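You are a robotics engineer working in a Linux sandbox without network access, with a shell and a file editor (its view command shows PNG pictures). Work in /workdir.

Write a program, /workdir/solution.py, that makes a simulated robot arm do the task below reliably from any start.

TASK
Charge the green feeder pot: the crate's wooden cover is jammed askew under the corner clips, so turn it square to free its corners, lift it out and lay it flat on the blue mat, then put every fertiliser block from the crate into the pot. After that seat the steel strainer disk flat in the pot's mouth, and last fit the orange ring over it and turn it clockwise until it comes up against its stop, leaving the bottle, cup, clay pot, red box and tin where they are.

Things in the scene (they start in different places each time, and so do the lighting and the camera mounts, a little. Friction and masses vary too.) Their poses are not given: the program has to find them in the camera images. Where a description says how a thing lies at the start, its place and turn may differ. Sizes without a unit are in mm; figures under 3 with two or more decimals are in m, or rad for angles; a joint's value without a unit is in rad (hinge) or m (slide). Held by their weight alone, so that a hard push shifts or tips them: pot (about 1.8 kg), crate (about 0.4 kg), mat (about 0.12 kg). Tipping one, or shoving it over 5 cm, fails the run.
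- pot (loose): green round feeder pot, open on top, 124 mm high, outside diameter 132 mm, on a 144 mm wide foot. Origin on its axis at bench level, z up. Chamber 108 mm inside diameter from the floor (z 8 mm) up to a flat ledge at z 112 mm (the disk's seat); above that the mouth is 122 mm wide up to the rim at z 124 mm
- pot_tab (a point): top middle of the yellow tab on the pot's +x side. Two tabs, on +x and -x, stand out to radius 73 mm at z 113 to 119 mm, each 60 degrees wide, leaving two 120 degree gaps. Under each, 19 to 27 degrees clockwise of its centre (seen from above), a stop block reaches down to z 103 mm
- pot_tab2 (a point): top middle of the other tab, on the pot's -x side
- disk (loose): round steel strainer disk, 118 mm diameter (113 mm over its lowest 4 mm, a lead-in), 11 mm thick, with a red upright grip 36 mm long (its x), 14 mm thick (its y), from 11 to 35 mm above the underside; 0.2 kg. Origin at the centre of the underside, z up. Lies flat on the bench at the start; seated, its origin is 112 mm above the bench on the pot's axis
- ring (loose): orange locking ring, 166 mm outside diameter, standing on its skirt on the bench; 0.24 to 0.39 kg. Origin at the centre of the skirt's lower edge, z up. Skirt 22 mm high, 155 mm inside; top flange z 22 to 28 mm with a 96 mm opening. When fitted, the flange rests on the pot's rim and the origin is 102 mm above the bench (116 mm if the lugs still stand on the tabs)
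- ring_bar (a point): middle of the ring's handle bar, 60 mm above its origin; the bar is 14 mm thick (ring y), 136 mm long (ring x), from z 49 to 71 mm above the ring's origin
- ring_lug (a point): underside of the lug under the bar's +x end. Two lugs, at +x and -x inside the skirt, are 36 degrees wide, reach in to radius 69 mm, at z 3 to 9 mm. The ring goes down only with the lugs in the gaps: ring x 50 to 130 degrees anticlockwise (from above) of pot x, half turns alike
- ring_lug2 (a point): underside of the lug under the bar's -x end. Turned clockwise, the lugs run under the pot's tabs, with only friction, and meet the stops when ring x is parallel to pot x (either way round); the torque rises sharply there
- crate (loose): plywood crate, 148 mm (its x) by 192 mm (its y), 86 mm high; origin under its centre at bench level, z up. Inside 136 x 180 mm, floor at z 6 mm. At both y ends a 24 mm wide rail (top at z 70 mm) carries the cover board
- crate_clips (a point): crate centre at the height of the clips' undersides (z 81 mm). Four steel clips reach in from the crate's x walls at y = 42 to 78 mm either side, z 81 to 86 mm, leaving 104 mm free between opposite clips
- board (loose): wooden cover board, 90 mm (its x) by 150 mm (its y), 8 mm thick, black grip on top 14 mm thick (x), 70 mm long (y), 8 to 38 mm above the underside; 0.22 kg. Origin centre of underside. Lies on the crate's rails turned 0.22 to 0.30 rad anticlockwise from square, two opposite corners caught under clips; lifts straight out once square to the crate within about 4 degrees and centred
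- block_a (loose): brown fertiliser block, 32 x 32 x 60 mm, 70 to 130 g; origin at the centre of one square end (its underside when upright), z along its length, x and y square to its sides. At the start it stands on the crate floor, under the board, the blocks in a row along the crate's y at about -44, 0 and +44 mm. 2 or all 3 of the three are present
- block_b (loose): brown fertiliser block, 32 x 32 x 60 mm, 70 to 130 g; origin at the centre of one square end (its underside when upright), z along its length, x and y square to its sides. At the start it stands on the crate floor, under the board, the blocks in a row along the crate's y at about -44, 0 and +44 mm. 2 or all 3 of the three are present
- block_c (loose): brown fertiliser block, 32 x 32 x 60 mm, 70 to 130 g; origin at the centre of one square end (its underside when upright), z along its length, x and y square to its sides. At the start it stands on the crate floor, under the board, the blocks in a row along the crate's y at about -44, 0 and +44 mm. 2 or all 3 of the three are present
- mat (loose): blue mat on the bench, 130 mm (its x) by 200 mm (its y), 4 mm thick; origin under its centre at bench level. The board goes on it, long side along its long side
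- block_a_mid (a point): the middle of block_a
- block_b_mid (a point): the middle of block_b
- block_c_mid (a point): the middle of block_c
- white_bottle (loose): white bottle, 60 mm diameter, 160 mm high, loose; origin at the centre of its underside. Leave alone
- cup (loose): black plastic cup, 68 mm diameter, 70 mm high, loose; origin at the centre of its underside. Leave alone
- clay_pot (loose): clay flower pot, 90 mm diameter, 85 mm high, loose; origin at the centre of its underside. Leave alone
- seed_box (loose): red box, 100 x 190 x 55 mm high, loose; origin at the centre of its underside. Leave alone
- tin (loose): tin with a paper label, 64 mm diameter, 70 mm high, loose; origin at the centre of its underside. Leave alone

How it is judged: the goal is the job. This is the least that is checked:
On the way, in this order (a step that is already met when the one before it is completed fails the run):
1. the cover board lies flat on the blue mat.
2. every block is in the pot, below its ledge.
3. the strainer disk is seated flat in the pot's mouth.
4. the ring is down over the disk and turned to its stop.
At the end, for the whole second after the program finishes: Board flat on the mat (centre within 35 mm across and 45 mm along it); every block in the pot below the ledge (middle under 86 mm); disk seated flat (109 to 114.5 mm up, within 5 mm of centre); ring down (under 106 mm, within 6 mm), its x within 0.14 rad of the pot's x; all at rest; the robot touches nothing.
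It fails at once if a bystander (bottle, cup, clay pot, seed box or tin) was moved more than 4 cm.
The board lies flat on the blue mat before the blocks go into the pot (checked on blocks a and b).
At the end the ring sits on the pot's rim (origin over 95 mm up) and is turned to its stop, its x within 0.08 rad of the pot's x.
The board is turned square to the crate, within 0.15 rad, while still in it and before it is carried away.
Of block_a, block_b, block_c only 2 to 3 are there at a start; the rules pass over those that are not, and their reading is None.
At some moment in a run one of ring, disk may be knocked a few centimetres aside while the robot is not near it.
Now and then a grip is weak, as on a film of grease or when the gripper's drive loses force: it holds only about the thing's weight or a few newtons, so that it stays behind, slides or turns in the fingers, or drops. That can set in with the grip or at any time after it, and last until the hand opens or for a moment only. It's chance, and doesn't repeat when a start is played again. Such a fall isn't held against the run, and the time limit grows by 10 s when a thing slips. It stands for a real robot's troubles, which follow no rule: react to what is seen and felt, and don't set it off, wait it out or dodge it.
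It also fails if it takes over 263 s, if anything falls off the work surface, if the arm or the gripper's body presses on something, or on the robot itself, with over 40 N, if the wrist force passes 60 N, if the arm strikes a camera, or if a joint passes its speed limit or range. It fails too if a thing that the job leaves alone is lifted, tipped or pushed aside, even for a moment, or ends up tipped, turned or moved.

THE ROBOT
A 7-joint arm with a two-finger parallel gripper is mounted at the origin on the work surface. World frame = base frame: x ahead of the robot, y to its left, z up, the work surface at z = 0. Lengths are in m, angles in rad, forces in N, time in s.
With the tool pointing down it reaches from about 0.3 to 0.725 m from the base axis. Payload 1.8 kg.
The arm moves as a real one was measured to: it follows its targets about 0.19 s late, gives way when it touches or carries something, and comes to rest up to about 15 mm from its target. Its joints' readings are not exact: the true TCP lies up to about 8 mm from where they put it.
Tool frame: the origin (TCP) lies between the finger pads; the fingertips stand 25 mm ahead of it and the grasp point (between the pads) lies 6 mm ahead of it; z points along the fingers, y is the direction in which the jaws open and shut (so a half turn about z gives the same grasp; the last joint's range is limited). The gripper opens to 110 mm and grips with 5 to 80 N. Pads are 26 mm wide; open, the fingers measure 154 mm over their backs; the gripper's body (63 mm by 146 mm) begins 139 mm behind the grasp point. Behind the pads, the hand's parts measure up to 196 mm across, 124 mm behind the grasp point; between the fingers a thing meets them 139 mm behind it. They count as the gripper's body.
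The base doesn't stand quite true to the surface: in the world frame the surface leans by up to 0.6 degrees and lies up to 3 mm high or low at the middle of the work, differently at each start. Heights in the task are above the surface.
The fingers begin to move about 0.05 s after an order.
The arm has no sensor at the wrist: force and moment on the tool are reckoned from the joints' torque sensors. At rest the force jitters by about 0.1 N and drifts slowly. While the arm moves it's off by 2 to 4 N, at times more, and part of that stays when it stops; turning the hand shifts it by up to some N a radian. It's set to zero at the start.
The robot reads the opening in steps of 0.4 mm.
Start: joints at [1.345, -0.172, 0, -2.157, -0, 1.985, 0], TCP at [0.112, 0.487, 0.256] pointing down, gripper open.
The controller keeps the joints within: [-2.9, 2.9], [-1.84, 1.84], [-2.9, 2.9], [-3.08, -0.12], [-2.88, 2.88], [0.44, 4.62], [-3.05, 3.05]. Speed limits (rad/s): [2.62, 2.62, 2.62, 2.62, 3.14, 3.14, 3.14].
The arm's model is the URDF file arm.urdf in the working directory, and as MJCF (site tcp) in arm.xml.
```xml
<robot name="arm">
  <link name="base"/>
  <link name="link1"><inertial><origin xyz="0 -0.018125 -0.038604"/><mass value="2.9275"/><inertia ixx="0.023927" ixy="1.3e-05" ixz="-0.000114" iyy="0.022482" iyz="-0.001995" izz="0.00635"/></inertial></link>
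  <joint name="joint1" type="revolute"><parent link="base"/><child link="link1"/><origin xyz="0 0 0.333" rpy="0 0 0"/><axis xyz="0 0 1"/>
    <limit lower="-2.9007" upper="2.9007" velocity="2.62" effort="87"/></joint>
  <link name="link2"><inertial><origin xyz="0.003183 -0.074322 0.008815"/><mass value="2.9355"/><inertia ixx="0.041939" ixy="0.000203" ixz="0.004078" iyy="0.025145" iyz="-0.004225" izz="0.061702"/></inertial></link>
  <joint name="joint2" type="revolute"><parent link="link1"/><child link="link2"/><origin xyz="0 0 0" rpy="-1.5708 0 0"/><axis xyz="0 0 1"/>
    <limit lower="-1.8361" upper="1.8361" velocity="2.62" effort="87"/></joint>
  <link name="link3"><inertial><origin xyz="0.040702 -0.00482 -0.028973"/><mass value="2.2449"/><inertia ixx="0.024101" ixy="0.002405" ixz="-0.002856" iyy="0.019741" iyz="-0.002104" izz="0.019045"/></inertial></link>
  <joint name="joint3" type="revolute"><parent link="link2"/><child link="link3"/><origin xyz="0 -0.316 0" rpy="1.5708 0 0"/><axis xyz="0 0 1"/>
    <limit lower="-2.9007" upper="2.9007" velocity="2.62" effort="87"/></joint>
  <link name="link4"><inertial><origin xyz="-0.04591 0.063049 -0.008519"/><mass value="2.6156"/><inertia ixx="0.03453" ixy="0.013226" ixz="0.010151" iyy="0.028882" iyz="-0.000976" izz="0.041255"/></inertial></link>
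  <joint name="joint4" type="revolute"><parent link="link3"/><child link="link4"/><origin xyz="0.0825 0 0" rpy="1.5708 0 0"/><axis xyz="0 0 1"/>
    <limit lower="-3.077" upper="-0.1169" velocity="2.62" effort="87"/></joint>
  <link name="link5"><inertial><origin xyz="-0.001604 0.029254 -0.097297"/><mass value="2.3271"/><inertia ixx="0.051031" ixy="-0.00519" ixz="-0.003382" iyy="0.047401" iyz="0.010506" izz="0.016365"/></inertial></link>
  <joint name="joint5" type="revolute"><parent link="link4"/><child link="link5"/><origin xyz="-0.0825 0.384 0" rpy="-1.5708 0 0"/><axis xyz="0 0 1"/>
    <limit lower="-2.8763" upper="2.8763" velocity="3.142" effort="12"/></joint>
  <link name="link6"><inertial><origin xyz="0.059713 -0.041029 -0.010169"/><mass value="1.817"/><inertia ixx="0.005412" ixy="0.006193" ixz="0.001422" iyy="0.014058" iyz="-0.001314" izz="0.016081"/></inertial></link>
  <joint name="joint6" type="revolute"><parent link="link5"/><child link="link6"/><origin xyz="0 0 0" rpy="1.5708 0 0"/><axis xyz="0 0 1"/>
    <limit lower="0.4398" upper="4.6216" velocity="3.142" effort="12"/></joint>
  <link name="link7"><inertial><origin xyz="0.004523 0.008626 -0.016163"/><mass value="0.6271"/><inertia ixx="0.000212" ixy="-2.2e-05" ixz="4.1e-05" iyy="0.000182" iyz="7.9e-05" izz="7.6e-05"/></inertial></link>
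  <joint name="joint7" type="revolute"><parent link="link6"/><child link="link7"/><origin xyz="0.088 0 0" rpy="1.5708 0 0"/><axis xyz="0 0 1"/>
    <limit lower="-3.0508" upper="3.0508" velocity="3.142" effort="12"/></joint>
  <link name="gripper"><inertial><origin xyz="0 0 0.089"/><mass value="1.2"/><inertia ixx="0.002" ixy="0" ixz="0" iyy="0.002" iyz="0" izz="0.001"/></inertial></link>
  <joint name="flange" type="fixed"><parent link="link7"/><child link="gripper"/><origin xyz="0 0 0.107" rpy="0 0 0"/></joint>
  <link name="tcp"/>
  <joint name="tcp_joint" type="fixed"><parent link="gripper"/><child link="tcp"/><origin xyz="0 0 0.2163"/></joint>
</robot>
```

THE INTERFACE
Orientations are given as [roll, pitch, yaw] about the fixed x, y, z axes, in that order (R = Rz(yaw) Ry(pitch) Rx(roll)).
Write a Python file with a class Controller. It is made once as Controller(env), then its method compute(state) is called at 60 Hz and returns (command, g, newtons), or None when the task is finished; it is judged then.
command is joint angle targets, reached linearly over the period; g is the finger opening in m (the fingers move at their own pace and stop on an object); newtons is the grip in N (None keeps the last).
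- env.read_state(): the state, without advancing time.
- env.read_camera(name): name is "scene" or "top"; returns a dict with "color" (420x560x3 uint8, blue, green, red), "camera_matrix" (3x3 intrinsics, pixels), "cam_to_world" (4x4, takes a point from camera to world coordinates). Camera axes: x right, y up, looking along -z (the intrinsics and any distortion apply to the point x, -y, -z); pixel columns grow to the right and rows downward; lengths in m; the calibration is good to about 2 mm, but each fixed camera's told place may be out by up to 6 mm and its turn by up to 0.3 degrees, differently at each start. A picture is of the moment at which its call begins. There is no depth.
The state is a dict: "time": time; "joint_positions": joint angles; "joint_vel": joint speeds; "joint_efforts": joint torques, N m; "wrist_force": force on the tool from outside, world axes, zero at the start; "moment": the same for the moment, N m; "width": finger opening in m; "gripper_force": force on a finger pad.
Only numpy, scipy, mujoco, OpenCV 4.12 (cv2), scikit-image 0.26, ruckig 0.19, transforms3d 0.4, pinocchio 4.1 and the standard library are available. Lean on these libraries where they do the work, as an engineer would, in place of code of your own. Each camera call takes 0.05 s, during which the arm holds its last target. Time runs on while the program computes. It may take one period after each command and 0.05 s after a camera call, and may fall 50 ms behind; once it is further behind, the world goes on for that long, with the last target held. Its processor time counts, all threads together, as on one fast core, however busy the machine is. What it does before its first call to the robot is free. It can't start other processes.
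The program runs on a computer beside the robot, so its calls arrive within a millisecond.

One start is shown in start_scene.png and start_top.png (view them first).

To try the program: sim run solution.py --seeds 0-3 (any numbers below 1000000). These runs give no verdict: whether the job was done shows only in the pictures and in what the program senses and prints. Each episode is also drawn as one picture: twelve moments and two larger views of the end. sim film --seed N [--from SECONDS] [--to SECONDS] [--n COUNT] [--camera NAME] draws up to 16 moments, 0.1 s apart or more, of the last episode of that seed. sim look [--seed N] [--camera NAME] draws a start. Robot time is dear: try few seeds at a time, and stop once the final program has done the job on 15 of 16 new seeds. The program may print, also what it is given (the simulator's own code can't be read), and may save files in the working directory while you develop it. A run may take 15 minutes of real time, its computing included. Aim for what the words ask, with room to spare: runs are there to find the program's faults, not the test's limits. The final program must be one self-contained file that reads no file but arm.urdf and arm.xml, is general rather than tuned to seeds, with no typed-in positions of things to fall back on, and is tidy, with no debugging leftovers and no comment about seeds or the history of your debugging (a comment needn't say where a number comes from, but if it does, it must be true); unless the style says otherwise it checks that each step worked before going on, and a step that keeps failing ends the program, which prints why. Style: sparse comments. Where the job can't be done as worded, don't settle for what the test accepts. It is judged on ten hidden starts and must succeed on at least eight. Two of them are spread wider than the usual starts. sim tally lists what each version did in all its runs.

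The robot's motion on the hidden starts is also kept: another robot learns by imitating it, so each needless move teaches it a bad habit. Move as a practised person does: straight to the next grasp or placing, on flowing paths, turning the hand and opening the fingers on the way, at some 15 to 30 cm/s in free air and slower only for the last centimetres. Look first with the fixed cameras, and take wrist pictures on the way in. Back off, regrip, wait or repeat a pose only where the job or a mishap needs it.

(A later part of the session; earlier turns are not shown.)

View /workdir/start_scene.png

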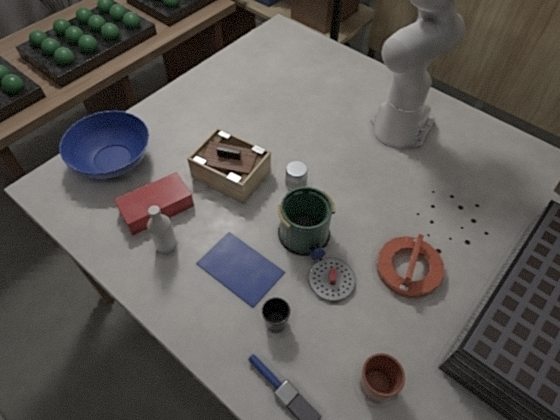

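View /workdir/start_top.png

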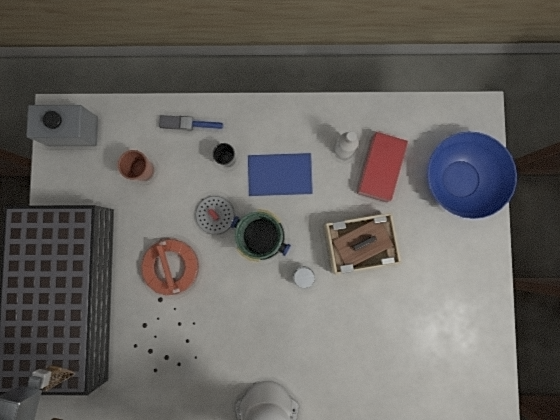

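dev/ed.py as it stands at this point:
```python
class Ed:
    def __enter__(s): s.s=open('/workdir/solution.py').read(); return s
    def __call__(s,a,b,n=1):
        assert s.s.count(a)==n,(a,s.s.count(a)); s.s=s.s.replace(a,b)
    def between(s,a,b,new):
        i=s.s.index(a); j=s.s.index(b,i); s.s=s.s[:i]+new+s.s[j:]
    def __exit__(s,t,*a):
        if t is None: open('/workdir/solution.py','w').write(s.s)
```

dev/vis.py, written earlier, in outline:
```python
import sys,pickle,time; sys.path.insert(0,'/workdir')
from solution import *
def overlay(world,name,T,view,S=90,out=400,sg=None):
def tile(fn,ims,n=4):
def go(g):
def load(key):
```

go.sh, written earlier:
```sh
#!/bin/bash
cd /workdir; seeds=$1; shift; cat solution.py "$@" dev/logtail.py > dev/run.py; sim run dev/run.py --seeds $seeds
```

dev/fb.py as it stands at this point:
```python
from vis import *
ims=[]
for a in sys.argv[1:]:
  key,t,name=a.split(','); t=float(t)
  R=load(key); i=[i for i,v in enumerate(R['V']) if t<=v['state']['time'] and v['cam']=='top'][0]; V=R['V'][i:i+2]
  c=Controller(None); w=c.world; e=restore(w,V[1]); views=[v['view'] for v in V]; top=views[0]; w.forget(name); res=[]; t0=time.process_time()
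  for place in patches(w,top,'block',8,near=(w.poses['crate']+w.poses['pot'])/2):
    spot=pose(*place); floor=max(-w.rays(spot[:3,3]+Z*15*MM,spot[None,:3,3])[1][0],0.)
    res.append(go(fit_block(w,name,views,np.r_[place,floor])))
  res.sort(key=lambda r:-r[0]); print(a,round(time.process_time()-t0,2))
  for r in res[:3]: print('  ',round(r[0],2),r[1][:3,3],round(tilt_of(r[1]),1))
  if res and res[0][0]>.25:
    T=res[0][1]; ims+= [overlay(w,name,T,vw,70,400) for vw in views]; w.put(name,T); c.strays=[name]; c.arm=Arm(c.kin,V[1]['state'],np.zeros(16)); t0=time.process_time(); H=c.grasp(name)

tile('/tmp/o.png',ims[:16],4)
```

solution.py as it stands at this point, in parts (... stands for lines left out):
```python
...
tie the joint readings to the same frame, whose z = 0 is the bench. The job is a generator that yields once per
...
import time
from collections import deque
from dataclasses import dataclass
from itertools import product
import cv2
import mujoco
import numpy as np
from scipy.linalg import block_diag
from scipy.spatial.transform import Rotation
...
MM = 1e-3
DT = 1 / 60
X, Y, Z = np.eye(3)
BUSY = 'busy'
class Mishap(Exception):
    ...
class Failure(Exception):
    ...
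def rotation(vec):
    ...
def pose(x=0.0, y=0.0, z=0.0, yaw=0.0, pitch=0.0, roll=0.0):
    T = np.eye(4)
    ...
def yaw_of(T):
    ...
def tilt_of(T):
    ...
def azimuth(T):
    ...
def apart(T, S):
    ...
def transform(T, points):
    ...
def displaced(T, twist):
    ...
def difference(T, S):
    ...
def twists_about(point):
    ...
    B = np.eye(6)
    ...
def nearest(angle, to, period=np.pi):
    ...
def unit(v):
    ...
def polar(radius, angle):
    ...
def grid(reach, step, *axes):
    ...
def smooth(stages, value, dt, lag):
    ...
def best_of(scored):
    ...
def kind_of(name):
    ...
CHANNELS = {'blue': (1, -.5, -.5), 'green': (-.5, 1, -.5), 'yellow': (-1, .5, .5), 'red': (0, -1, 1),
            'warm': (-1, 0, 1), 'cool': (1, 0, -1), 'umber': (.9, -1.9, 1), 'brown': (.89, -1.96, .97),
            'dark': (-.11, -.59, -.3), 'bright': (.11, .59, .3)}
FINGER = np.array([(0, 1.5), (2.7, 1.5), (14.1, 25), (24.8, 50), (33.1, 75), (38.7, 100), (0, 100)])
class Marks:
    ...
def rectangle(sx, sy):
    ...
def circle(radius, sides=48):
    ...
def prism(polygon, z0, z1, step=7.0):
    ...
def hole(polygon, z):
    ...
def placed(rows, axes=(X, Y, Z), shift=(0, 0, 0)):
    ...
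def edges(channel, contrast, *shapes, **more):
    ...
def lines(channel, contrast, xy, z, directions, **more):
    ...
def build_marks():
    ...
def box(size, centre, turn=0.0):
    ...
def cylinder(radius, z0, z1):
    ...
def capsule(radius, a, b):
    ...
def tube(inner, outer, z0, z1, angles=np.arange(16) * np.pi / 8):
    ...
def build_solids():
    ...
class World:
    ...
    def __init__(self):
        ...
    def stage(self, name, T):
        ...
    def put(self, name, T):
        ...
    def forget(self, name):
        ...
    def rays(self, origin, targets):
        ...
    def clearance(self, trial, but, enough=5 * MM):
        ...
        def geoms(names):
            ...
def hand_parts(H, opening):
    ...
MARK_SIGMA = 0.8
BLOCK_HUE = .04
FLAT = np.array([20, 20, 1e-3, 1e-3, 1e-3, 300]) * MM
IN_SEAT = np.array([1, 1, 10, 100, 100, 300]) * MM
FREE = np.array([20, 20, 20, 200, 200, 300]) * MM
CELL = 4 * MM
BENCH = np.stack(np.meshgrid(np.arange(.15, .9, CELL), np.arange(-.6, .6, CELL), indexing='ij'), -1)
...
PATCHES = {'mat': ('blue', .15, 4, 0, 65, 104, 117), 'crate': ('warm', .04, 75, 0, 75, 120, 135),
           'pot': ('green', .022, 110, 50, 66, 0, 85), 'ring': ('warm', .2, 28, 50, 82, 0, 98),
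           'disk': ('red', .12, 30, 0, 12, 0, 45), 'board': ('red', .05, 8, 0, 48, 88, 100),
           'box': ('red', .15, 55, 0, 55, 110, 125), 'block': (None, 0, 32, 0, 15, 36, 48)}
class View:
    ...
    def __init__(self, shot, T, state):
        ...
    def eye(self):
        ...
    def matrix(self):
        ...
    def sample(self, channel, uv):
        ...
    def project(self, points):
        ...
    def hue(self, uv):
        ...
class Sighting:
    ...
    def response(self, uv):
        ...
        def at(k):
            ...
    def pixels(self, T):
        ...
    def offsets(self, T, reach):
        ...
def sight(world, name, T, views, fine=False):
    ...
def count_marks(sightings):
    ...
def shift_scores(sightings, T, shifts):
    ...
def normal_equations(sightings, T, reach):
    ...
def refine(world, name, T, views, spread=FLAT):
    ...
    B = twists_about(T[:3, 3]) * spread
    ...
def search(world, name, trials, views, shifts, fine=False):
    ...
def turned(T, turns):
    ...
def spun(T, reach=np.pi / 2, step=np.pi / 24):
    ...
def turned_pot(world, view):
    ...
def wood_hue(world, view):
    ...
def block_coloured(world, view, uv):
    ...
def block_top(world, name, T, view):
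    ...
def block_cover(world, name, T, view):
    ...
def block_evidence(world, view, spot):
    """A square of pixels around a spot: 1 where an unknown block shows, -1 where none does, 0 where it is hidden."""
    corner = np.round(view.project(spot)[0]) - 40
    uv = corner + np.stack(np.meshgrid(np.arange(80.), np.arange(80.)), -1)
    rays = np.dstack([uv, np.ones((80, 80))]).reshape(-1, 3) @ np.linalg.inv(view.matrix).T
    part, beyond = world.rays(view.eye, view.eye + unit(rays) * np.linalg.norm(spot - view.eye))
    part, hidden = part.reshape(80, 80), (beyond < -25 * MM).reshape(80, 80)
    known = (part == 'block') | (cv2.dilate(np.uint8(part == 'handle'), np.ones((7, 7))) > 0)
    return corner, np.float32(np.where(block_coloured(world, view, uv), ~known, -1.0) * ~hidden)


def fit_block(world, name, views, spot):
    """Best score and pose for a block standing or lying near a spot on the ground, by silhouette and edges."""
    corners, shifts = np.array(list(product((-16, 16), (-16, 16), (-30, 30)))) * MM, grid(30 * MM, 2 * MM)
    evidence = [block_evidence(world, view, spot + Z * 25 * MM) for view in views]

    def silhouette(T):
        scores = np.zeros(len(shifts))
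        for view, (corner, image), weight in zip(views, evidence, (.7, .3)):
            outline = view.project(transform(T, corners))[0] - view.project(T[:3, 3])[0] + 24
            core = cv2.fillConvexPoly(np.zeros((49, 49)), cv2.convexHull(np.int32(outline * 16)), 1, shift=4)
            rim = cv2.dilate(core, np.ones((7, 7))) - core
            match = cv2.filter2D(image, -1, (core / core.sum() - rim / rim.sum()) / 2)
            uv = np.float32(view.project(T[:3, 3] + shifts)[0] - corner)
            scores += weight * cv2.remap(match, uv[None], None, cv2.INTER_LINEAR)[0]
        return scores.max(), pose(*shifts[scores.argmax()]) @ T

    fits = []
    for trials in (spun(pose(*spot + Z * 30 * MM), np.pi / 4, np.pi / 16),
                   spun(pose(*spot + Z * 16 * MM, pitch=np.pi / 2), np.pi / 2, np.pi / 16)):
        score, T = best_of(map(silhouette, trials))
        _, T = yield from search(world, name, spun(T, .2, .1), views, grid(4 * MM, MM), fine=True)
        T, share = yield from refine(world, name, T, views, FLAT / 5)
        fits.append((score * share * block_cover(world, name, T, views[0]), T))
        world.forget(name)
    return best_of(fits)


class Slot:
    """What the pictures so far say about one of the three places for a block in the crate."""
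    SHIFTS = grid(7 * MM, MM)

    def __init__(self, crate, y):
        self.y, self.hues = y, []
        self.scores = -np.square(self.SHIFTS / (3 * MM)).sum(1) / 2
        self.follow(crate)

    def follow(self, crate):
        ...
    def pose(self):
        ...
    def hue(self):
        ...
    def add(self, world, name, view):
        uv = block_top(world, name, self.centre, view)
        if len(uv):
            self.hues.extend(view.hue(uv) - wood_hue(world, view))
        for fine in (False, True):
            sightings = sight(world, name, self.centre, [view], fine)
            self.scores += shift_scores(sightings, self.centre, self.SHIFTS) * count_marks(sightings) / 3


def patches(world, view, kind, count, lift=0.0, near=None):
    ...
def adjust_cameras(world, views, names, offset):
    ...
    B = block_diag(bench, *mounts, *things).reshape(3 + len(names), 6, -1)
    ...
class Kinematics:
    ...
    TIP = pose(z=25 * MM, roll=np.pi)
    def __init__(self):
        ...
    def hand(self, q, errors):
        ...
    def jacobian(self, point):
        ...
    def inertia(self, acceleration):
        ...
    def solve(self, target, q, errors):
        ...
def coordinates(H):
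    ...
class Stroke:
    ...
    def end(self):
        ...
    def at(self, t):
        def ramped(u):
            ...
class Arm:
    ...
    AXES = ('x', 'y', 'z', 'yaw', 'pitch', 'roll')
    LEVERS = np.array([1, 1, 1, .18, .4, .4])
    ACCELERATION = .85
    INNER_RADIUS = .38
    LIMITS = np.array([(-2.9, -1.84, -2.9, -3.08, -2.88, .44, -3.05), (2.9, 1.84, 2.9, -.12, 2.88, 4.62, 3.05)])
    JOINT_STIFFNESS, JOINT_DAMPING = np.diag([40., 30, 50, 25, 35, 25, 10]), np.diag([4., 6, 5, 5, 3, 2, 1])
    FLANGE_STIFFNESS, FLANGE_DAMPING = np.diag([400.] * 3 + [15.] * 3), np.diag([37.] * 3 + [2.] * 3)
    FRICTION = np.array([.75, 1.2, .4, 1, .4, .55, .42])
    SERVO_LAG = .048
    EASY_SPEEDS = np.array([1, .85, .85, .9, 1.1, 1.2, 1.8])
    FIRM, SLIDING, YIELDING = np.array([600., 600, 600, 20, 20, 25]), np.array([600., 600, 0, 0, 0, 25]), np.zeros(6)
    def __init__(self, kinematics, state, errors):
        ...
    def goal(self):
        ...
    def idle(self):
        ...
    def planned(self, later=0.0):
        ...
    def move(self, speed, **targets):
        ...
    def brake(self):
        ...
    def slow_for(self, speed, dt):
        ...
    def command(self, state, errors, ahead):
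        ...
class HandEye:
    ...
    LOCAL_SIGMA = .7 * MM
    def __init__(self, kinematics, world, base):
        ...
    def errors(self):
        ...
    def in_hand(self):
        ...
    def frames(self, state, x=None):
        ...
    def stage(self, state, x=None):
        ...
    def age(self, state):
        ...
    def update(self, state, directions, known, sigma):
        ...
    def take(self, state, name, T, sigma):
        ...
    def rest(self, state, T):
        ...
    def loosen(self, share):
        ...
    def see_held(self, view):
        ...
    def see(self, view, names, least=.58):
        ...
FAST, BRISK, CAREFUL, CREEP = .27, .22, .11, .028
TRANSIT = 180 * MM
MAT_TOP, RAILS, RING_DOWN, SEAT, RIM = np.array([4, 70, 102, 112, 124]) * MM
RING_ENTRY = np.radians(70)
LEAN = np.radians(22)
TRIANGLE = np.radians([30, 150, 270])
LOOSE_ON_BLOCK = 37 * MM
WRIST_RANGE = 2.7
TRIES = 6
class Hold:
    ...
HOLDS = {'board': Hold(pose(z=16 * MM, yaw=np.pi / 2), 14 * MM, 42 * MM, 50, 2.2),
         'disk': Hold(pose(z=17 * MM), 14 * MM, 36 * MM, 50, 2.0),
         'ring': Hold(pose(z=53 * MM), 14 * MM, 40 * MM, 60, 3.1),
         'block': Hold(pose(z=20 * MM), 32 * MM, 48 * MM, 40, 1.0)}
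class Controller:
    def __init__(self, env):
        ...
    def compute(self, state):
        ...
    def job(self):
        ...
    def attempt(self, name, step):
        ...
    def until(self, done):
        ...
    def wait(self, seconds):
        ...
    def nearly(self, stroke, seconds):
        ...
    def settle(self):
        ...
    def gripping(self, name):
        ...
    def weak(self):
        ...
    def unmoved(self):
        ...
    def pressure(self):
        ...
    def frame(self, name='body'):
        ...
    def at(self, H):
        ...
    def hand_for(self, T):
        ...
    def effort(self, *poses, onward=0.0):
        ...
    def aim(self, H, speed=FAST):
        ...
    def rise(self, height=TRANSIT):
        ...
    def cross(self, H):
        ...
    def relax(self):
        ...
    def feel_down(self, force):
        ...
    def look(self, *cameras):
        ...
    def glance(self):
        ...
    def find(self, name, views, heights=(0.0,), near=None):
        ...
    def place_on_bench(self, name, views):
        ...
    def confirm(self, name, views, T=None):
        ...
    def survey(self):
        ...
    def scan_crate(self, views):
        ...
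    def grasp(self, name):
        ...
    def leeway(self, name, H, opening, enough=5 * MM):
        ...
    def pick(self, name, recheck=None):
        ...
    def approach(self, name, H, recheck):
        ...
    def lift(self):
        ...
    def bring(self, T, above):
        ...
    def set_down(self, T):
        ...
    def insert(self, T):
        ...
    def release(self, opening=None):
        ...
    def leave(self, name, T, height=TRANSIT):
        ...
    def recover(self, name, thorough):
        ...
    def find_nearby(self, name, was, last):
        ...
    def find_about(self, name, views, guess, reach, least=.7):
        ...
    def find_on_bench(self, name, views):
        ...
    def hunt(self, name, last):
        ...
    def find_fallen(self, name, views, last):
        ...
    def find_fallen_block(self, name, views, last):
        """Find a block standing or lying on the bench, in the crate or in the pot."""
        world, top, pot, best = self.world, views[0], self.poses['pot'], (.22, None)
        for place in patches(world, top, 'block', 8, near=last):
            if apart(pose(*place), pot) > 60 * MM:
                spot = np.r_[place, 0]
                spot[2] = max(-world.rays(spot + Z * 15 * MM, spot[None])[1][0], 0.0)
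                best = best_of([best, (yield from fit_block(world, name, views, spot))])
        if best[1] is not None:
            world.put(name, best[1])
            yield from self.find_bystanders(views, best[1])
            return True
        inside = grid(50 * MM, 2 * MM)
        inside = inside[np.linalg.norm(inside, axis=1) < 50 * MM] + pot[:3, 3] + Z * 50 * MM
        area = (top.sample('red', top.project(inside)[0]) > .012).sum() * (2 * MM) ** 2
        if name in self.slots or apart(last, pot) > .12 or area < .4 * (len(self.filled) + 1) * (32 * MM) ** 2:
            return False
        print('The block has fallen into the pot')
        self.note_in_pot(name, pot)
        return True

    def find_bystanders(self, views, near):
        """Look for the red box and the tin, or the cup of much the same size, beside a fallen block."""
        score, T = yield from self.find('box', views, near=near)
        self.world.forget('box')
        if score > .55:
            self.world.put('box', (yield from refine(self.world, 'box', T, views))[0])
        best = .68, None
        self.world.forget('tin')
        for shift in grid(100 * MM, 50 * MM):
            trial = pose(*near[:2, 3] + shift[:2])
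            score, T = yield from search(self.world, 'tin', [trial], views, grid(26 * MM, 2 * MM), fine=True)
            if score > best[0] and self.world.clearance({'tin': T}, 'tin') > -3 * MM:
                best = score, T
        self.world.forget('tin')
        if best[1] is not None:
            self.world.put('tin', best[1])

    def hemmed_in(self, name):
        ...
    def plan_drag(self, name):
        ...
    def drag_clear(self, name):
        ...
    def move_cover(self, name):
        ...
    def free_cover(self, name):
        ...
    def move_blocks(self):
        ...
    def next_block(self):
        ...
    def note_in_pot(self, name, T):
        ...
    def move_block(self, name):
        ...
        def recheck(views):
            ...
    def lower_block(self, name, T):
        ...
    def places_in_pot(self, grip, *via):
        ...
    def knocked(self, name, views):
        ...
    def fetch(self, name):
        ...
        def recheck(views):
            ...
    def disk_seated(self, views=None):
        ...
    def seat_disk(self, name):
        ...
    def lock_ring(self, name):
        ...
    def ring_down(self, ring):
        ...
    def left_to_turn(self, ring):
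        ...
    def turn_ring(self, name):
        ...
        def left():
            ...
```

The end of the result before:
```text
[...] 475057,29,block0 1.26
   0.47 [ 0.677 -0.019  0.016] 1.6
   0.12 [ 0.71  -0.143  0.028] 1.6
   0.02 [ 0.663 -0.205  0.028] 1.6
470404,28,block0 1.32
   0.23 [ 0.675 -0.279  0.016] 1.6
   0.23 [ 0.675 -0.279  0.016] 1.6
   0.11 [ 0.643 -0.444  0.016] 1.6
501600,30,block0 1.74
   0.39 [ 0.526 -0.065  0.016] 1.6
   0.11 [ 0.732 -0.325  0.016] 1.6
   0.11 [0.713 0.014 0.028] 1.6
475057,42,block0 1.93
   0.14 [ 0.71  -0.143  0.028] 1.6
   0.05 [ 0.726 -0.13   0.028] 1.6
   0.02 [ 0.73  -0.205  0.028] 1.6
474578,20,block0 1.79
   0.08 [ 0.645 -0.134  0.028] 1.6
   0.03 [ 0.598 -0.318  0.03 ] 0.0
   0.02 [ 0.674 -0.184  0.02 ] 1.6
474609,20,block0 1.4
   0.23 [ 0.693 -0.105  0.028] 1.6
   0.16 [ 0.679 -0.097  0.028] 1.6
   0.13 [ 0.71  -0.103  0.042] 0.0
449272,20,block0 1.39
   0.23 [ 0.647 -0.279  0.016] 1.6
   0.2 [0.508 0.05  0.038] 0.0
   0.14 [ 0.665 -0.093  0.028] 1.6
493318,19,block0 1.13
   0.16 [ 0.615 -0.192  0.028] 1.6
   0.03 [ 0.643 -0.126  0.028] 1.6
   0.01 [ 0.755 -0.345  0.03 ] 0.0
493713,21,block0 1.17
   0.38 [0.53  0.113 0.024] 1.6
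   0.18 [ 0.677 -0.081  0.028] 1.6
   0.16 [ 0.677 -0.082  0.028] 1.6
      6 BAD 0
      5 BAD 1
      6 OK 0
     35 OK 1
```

```bash
cd /workdir && python - <<'E'
import sys; sys.path.insert(0,'dev')
from ed import Ed
with Ed() as r:
    r.between("    known = (part == 'block') |","\n\ndef fit_block",'''    reddish = np.uint8(np.isin(part, ('handle', 'ring', 'grip', 'finger', 'box')))
    telling = np.select([part == 'block', cv2.dilate(reddish, np.ones((5, 5))) > 0, part == 'board'], [0, 0, .5], 1)
    return corner, np.float32(np.where(block_coloured(world, view, uv), telling, -1) * ~hidden)
''')
    r.between("    def find_bystanders(","        best = .68, None",'''    def find_box(self, views, near):
        score, T = yield from self.find('box', views, near=near)
        self.world.forget('box')
        if score > .55:
            self.world.put('box', (yield from refine(self.world, 'box', T, views))[0])

    def find_tin(self, views, near):
        """Look for the tin, or the cup of much the same size, beside a fallen block."""
''')
    r("self.find_bystanders(views, best[1])","self.find_tin(views, best[1])")
    r("        for place in patches(world, top, 'block', 8, near=last):","        yield from self.find_box(views, last)\n        for place in patches(world, top, 'block', 8, near=last):")
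    r("self.poses['pot'], (.22, None)","self.poses['pot'], (.2, None)")
E
sed -i "s/  for place in patches(w,top,'block',8/  go(c.find_box(views,w.poses['crate']))\n  for place in patches(w,top,'block',8/; s/    spot=pose(\*place);/    if apart(pose(*place),w.poses['pot'])<.06: continue\n    spot=pose(*place);/" dev/fb.py; python dev/fb.py 111b,38,block2 111b,42,block2 11b,23,block0 475057,29,block0 470404,28,block0 501600,30,block0 475057,42,block0 474578,20,block0 474609,20,block0 449272,20,block0 493318,19,block0 493713,21,block0; awk 'length>120{print FILENAME": "FNR": "length}' solution.py
```

```text
111b,38,block2 1.02
   0.29 [ 0.521 -0.235  0.036] 0.0
   0.16 [0.547 0.163 0.041] 0.0
   0.12 [ 0.707 -0.034  0.028] 1.6
111b,42,block2 1.04
   0.3 [ 0.521 -0.235  0.036] 0.0
   0.19 [0.341 0.173 0.016] 1.6
   0.11 [ 0.708 -0.034  0.028] 1.6
11b,23,block0 0.88
   0.54 [ 0.397 -0.372  0.022] 1.6
   0.22 [ 0.386 -0.361  0.022] 1.6
   0.12 [ 0.713 -0.027  0.028] 1.6
475057,29,block0 1.16
   0.47 [ 0.677 -0.019  0.016] 1.6
   0.13 [ 0.71  -0.143  0.028] 1.6
   0.01 [ 0.663 -0.205  0.028] 1.6
470404,28,block0 1.3
   0.22 [ 0.675 -0.279  0.016] 1.6
   0.22 [ 0.675 -0.279  0.016] 1.6
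   0.1 [ 0.627 -0.423  0.03 ] 0.0
501600,30,block0 1.3
   0.39 [ 0.526 -0.065  0.016] 1.6
   0.11 [ 0.733 -0.335  0.016] 1.6
   0.11 [0.713 0.014 0.028] 1.6
475057,42,block0 1.32
   0.15 [ 0.71  -0.143  0.028] 1.6
   0.04 [ 0.726 -0.129  0.028] 1.6
   0.02 [0.497 0.266 0.03 ] 0.0
474578,20,block0 1.29
   0.08 [ 0.645 -0.134  0.028] 1.6
   0.08 [ 0.645 -0.134  0.028] 1.6
   0.01 [ 0.674 -0.184  0.02 ] 1.6
474609,20,block0 1.0
   0.17 [ 0.693 -0.105  0.028] 1.6
   0.12 [ 0.679 -0.097  0.028] 1.6
   0.1 [ 0.71  -0.103  0.042] 0.0
449272,20,block0 1.17
   0.21 [ 0.653 -0.279  0.016] 1.6
   0.15 [ 0.665 -0.093  0.028] 1.6
   0.07 [ 0.384 -0.441  0.036] 0.0
493318,19,block0 1.25
   0.16 [ 0.615 -0.192  0.028] 1.6
   0.03 [ 0.64  -0.125  0.042] 0.0
   0.0 [ 0.367 -0.481  0.036] 0.0
493713,21,block0 1.16
   0.19 [ 0.677 -0.081  0.028] 1.6
   0.18 [ 0.677 -0.08   0.028] 1.6
   0.09 [ 0.7   -0.374  0.016] 1.6
```

```bash
cd /workdir && python - <<'E'
import sys; sys.path.insert(0,'dev')
from ed import Ed
with Ed() as r:
    r.between("    telling = np.select(","\n\ndef fit_block",'''    known = (part == 'block') | (cv2.dilate(reddish, np.ones((5, 5))) > 0)
    return corner, np.float32(np.where(block_coloured(world, view, uv), ~known, -1.0) * ~hidden)
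''')
    r("        fits.append((score * share * block_cover(world, name, T, views[0]), T))","        possible = world.clearance({name: pose(z=6 * MM) @ T}, name) > -4 * MM\n        fits.append((possible * score * share * block_cover(world, name, T, views[0]), T))")
E
python dev/fb.py 111b,38,block2 111b,42,block2 11b,23,block0 475057,29,block0 470404,28,block0 501600,30,block0 475057,42,block0 474578,20,block0 474609,20,block0 449272,20,block0 493318,19,block0 493713,21,block0 | awk 'NR%4==1||NR%4==2||NR%4==3'; dev/go.sh 111 dev/skew.py | grep -v "see "
```

```text
111b,38,block2 1.06
   0.29 [ 0.521 -0.235  0.036] 0.0
   0.16 [0.547 0.163 0.041] 0.0
111b,42,block2 1.05
   0.3 [ 0.521 -0.235  0.036] 0.0
   0.0 [0.346 0.165 0.03 ] 0.0
11b,23,block0 0.95
   0.54 [ 0.397 -0.372  0.022] 1.6
   0.19 [ 0.384 -0.361  0.036] 0.0
475057,29,block0 1.03
   0.47 [ 0.677 -0.019  0.016] 1.6
   0.02 [ 0.663 -0.205  0.028] 1.6
470404,28,block0 1.3
   0.22 [ 0.675 -0.279  0.016] 1.6
   0.22 [ 0.675 -0.279  0.016] 1.6
501600,30,block0 1.48
   0.39 [ 0.526 -0.065  0.016] 1.6
   0.03 [ 0.72  -0.302  0.016] 1.6
475057,42,block0 1.29
   0.02 [ 0.73  -0.205  0.028] 1.6
   0.02 [0.497 0.266 0.03 ] 0.0
474578,20,block0 1.34
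   0.02 [ 0.674 -0.189  0.02 ] 1.6
   0.01 [0.577 0.221 0.016] 1.6
474609,20,block0 1.02
   0.24 [ 0.693 -0.105  0.028] 1.6
   0.16 [ 0.679 -0.097  0.028] 1.6
449272,20,block0 1.16
   0.21 [ 0.653 -0.279  0.016] 1.6
   0.07 [ 0.384 -0.441  0.036] 0.0
493318,19,block0 1.42
   0.03 [ 0.643 -0.126  0.028] 1.6
   0.0 [ 0.367 -0.481  0.036] 0.0
493713,21,block0 1.18
   0.04 [ 0.682 -0.36   0.03 ] 0.0
   0.0 [ 0.514 -0.275  0.036] 0.0
seed 111: ran (50.78 s, 0.3 s of it while the program computed)
  peaks (forces smoothed over 0.04 s; joint_speed as a share of its limit): {'wrist_N': 6.69, 'joint_speed': 0.62}
  printed:
    [4.9]   pick board True 0.012 [ -0.7  -0.  -15.2]
    [10.0]   set_down board -0.0003 off [ 1.1 -0. ]
    [10.7]   scan_crate 0:0.104/49[ 2. -3.] 1:0.099/49[-1.  3.] 2:0.101/49[1. 1.]
    [11.7]   scan_crate 0:0.104/49[ 2. -3.] 1:0.073/76[-1.  3.] 2:0.094/54[0. 2.]
    [13.6]   pick block0 True 0.0299 [-6.6  0.  -8.1]
    [14.3]   scan_crate 1:0.058/125[-1.  3.] 2:0.067/103[-1.  3.]
    [17.6]   release block in-hand fix [-2.3 -0.2  1.7 -0.  -0.3  1.1]
    [17.8]   scan_crate 1:0.062/223[1. 3.] 2:0.070/201[-1.  3.]
    [18.9]   scan_crate 1:0.058/272[1. 3.] 2:0.064/250[-1.  3.]
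    [21.1]   pick block1 True 0.0299 [ 7.6 -0.  -8.2]
    [21.8]   scan_crate 2:0.062/299[-1.  3.]
    [25.2]   release block in-hand fix [ 0.8 -0.1  1.2 -0.3 -0.2  0.7]
    [25.3]   scan_crate 2:0.065/397[6. 2.]
    [26.4]   scan_crate 2:0.064/446[6. 2.]
    [28.3]   pick block2 True 0.0299 [ 7.5  0.  -8.6]
    [32.4]   release block in-hand fix [ 2.8 -0.   1.6 -0.2 -0.1 -0.1]
    [35.6]   pick disk True 0.0116 [  0.1   0.  -16.3]
    [38.8]   set_down disk 0.0007 off [ 0.6 -0.4]
    [39.4]   confirm ring False
    [39.5]   find_on_bench ring True [0.359 0.187 0.   ] tilt 0.0
    [39.5] The ring has been moved
    [41.8]   pick ring True 0.0116 [  0.9  -0.  -52.6]
    [46.4]   set_down ring 0.0004 off [ 0.9 -0. ]
    [48.5]   turn_ring -0.0278
    [49.4] Done: cover on the mat, 3 blocks in the pot, disk seated, ring at its stop
    [49.4] log 485299
seed 111 drawn, picture: /workdir/pics/film_61_111.png
1 run
```

```bash
cd /workdir && cat > dev/slo.py <<'E'
from vis import *
prior=-np.square(Slot.SHIFTS/(3*MM)).sum(1)/2; ims=[]
for key in sys.argv[1:]:
    R=load(key); w=World(); rec={}
    for v in R['V']:
        if not v['eye']: continue
        P=v['poses']; names=[n for n in P if n.startswith('block') and n!=v['eye'][2]]
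        if not names: continue
        e=restore(w,v); C=P['crate']; sl=sorted([Slot(C,y*MM) for y in(-44,0,44)],key=lambda q:-apart(q.centre,R['cams']['scene']))
        for n in names:
            q=sl[int(n[-1])]
            if apart(q.centre,P[n])>.012: continue
            s0=q.scores.copy(); q.add(w,n,v['view']); w.stage(n,P[n]); rec.setdefault(n,[]).append((v['cam'],q.scores-s0,C,count_marks(sight(w,n,q.centre,[v['view']],True)))); w.stage(n,P[n])
    for n,L in rec.items():
        f=lambda s:(L[0][2][:3,:3].T@Slot.SHIFTS[s.argmax()]*1000)[:2].round(0)
        tot=sum(x[1] for x in L); tp=sum([x[1] for x in L if x[0]=='top'],0*prior); sc=tot-tp; k=sum(x[3]>10 for x in L)
        print(key,n,k,'now',f(prior+tot),'top',f(prior+tp),'scene',f(prior+sc),'k.5',f(prior*(1+.5*k)+tot),'k1',f(prior*(1+k)+tot))
E
python dev/slo.py 485299 492860 493713 470404 501600 474578 474609 449272 493318 494268
```

```text
485299 block0 2 now [ 1. -5.] top [ 2. -3.] scene [1. 1.] k.5 [1. 1.] k1 [1. 1.]
485299 block1 8 now [1. 3.] top [ 1. -2.] scene [1. 3.] k.5 [1. 3.] k1 [1. 3.]
485299 block2 15 now [6. 2.] top [3. 1.] scene [3. 5.] k.5 [1. 2.] k1 [1. 2.]
492860 block0 3 now [ 2. -0.] top [ 2. -3.] scene [ 1. -1.] k.5 [ 2. -0.] k1 [ 2. -0.]
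492860 block1 8 now [6. 2.] top [3. 2.] scene [6. 2.] k.5 [ 3. -0.] k1 [ 3. -0.]
492860 block2 15 now [ 4. -1.] top [3. 3.] scene [ 4. -0.] k.5 [ 3. -1.] k1 [2. 1.]
493713 block0 5 now [ 1. -4.] top [ 0. -3.] scene [ 2. -2.] k.5 [ 1. -3.] k1 [ 1. -1.]
493713 block1 12 now [-2.  1.] top [-1.  0.] scene [-2.  2.] k.5 [-1.  1.] k1 [-1.  1.]
493713 block2 18 now [0. 2.] top [ 1. -1.] scene [0. 2.] k.5 [0. 0.] k1 [0. 0.]
470404 block0 5 now [-2. -6.] top [-2. -5.] scene [-1. -6.] k.5 [0. 0.] k1 [0. 0.]
470404 block1 12 now [-0.  2.] top [-0.  1.] scene [-0.  2.] k.5 [-0.  1.] k1 [-0.  1.]
470404 block2 18 now [2. 2.] top [-0.  2.] scene [3. 2.] k.5 [1. 2.] k1 [-0.  1.]
501600 block0 7 now [ 6. -6.] top [-2. -4.] scene [ 8. -4.] k.5 [-2.  1.] k1 [-1.  1.]
501600 block1 13 now [ 1. -2.] top [ 0. -1.] scene [3. 2.] k.5 [ 1. -1.] k1 [ 1. -1.]
501600 block2 20 now [-1. -1.] top [-2.  3.] scene [-2. -1.] k.5 [-1. -0.] k1 [-1. -0.]
474578 block0 3 now [-3. -6.] top [-2. -2.] scene [-2. -0.] k.5 [-2. -0.] k1 [-2. -0.]
474578 block1 10 now [-3.  1.] top [-2.  1.] scene [-3.  1.] k.5 [-2. -0.] k1 [-2. -0.]
474578 block2 17 now [3. 1.] top [ 2. -3.] scene [ 3. -1.] k.5 [2. 0.] k1 [2. 0.]
474609 block0 3 now [-2.  1.] top [-1.  1.] scene [-2.  1.] k.5 [-2.  1.] k1 [-2.  0.]
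474609 block1 1 now [-2.  2.] top [-2.  2.] scene [0. 0.] k.5 [-2.  2.] k1 [-2.  2.]
474609 block2 9 now [4. 1.] top [ 2. -1.] scene [5. 2.] k.5 [1. 1.] k1 [1. 1.]
449272 block0 1 now [ 3. -4.] top [ 3. -4.] scene [0. 0.] k.5 [ 1. -0.] k1 [0. 0.]
449272 block1 2 now [3. 1.] top [ 2. -0.] scene [3. 1.] k.5 [ 2. -0.] k1 [ 2. -0.]
449272 block2 10 now [-1.  0.] top [-2.  0.] scene [-1.  0.] k.5 [-1.  0.] k1 [-1.  0.]
493318 block0 3 now [-3.  3.] top [-2. -3.] scene [-3.  3.] k.5 [-2.  1.] k1 [-2.  1.]
493318 block1 1 now [-0. -1.] top [-0. -1.] scene [0. 0.] k.5 [-0. -1.] k1 [-0. -1.]
493318 block2 10 now [-3.  2.] top [-1.  2.] scene [-3.  2.] k.5 [0. 2.] k1 [-1.  1.]
494268 block0 5 now [ 1. -1.] top [-0. -1.] scene [ 1. -1.] k.5 [ 1. -1.] k1 [-0. -1.]
494268 block1 10 now [4. 1.] top [ 2. -1.] scene [4. 1.] k.5 [4. 1.] k1 [3. 0.]
494268 block2 16 now [4. 2.] top [-0. -1.] scene [-1. -1.] k.5 [0. 0.] k1 [0. 0.]
```

```bash
cd /workdir && python - <<'E'
import sys; sys.path.insert(0,'dev')
from ed import Ed
with Ed() as r:
    r("""    SHIFTS = grid(7 * MM, MM)
""","""    SHIFTS = grid(7 * MM, MM)
    PRIOR = -np.square(SHIFTS / (3 * MM)).sum(1) / 2
""")
    r("        self.scores = -np.square(self.SHIFTS / (3 * MM)).sum(1) / 2\n","        self.scores = self.PRIOR.copy()\n")
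    r("""            self.hues.extend(view.hue(uv) - wood_hue(world, view))
""","""            self.hues.extend(view.hue(uv) - wood_hue(world, view))
            self.scores += self.PRIOR / 2  # like pictures err alike, so they must not outweigh the prior
""")
E
sed -i 's/\*.36/*.5/' dev/skew.py; cat >> dev/skew.py <<'E'
_nip=Controller.note_in_pot
def _nip2(self,name,T):
    P=self.poses['pot']; a=np.arctan2(*(T-P)[1::-1,3]); b=min(azimuth(P)+TRIANGLE,key=lambda b:abs(nearest(b-a,0,2*np.pi)))
    _nip(self,name,pose(*P[:2,3]+polar(.03,b),T[2,3]))
Controller.note_in_pot=_nip2
E
dev/go.sh 111 dev/skew.py | grep -v "see "
```

```text
seed 111: ran (51.65 s, 0.3 s of it while the program computed)
  peaks (forces smoothed over 0.04 s; joint_speed as a share of its limit): {'wrist_N': 7.4, 'joint_speed': 0.62}
  printed:
    [4.9]   pick board True 0.012 [ -0.7  -0.  -15.2]
    [10.0]   set_down board -0.0006 off [1.  0.1]
    [10.7]   scan_crate 0:0.104/49[ 1. -1.] 1:0.096/49[ 0. -0.] 2:0.102/49[1. 1.]
    [11.8]   scan_crate 0:0.104/49[ 1. -1.] 1:0.068/77[ 0. -0.] 2:0.096/52[-0.  1.]
    [13.7]   pick block0 True 0.0299 [-6.6  0.  -8.1]
    [14.3]   scan_crate 1:0.054/126[-1.  3.] 2:0.068/101[-0.  1.]
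    [17.6]   release block in-hand fix [-0.4 -0.2  0.9 -0.1 -0.2  1.1]
    [17.8]   scan_crate 1:0.061/224[1. 3.] 2:0.071/199[-0.  1.]
    [18.9]   scan_crate 1:0.058/273[1. 3.] 2:0.064/248[-0.  1.]
    [21.1]   pick block1 True 0.0299 [ 7.6  0.  -8.2]
    [21.8]   scan_crate 2:0.062/297[-0.  1.]
    [25.2]   release block in-hand fix [ 1.  -0.1  1.3 -0.4 -0.1  0.6]
    [25.4]   scan_crate 2:0.066/395[1. 2.]
    [26.4]   scan_crate 2:0.064/444[1. 2.]
    [28.4]   pick block2 True 0.0299 [ 7.4  0.  -8.2]
    [31.7]   feel_down 4.5 0.0959
    [31.7] The block landed on another
    [33.3]   release block in-hand fix [ 2.4 -0.   1.4 -0.  -0.3 -0.2]
    [36.5]   pick disk True 0.0116 [  0.    0.  -16.3]
    [39.7]   set_down disk 0.0008 off [ 0.6 -0.4]
    [40.3]   confirm ring False
    [40.4]   find_on_bench ring True [0.359 0.187 0.   ] tilt 0.0
    [40.4] The ring has been moved
    [42.7]   pick ring True 0.0116 [  1.    0.  -52.5]
    [47.3]   set_down ring 0.0004 off [0.9 0. ]
    [49.4]   turn_ring -0.0267
    [50.3] Done: cover on the mat, 3 blocks in the pot, disk seated, ring at its stop
    [50.3] log 485299
seed 111 drawn, picture: /workdir/pics/film_62_111.png
1 run
```

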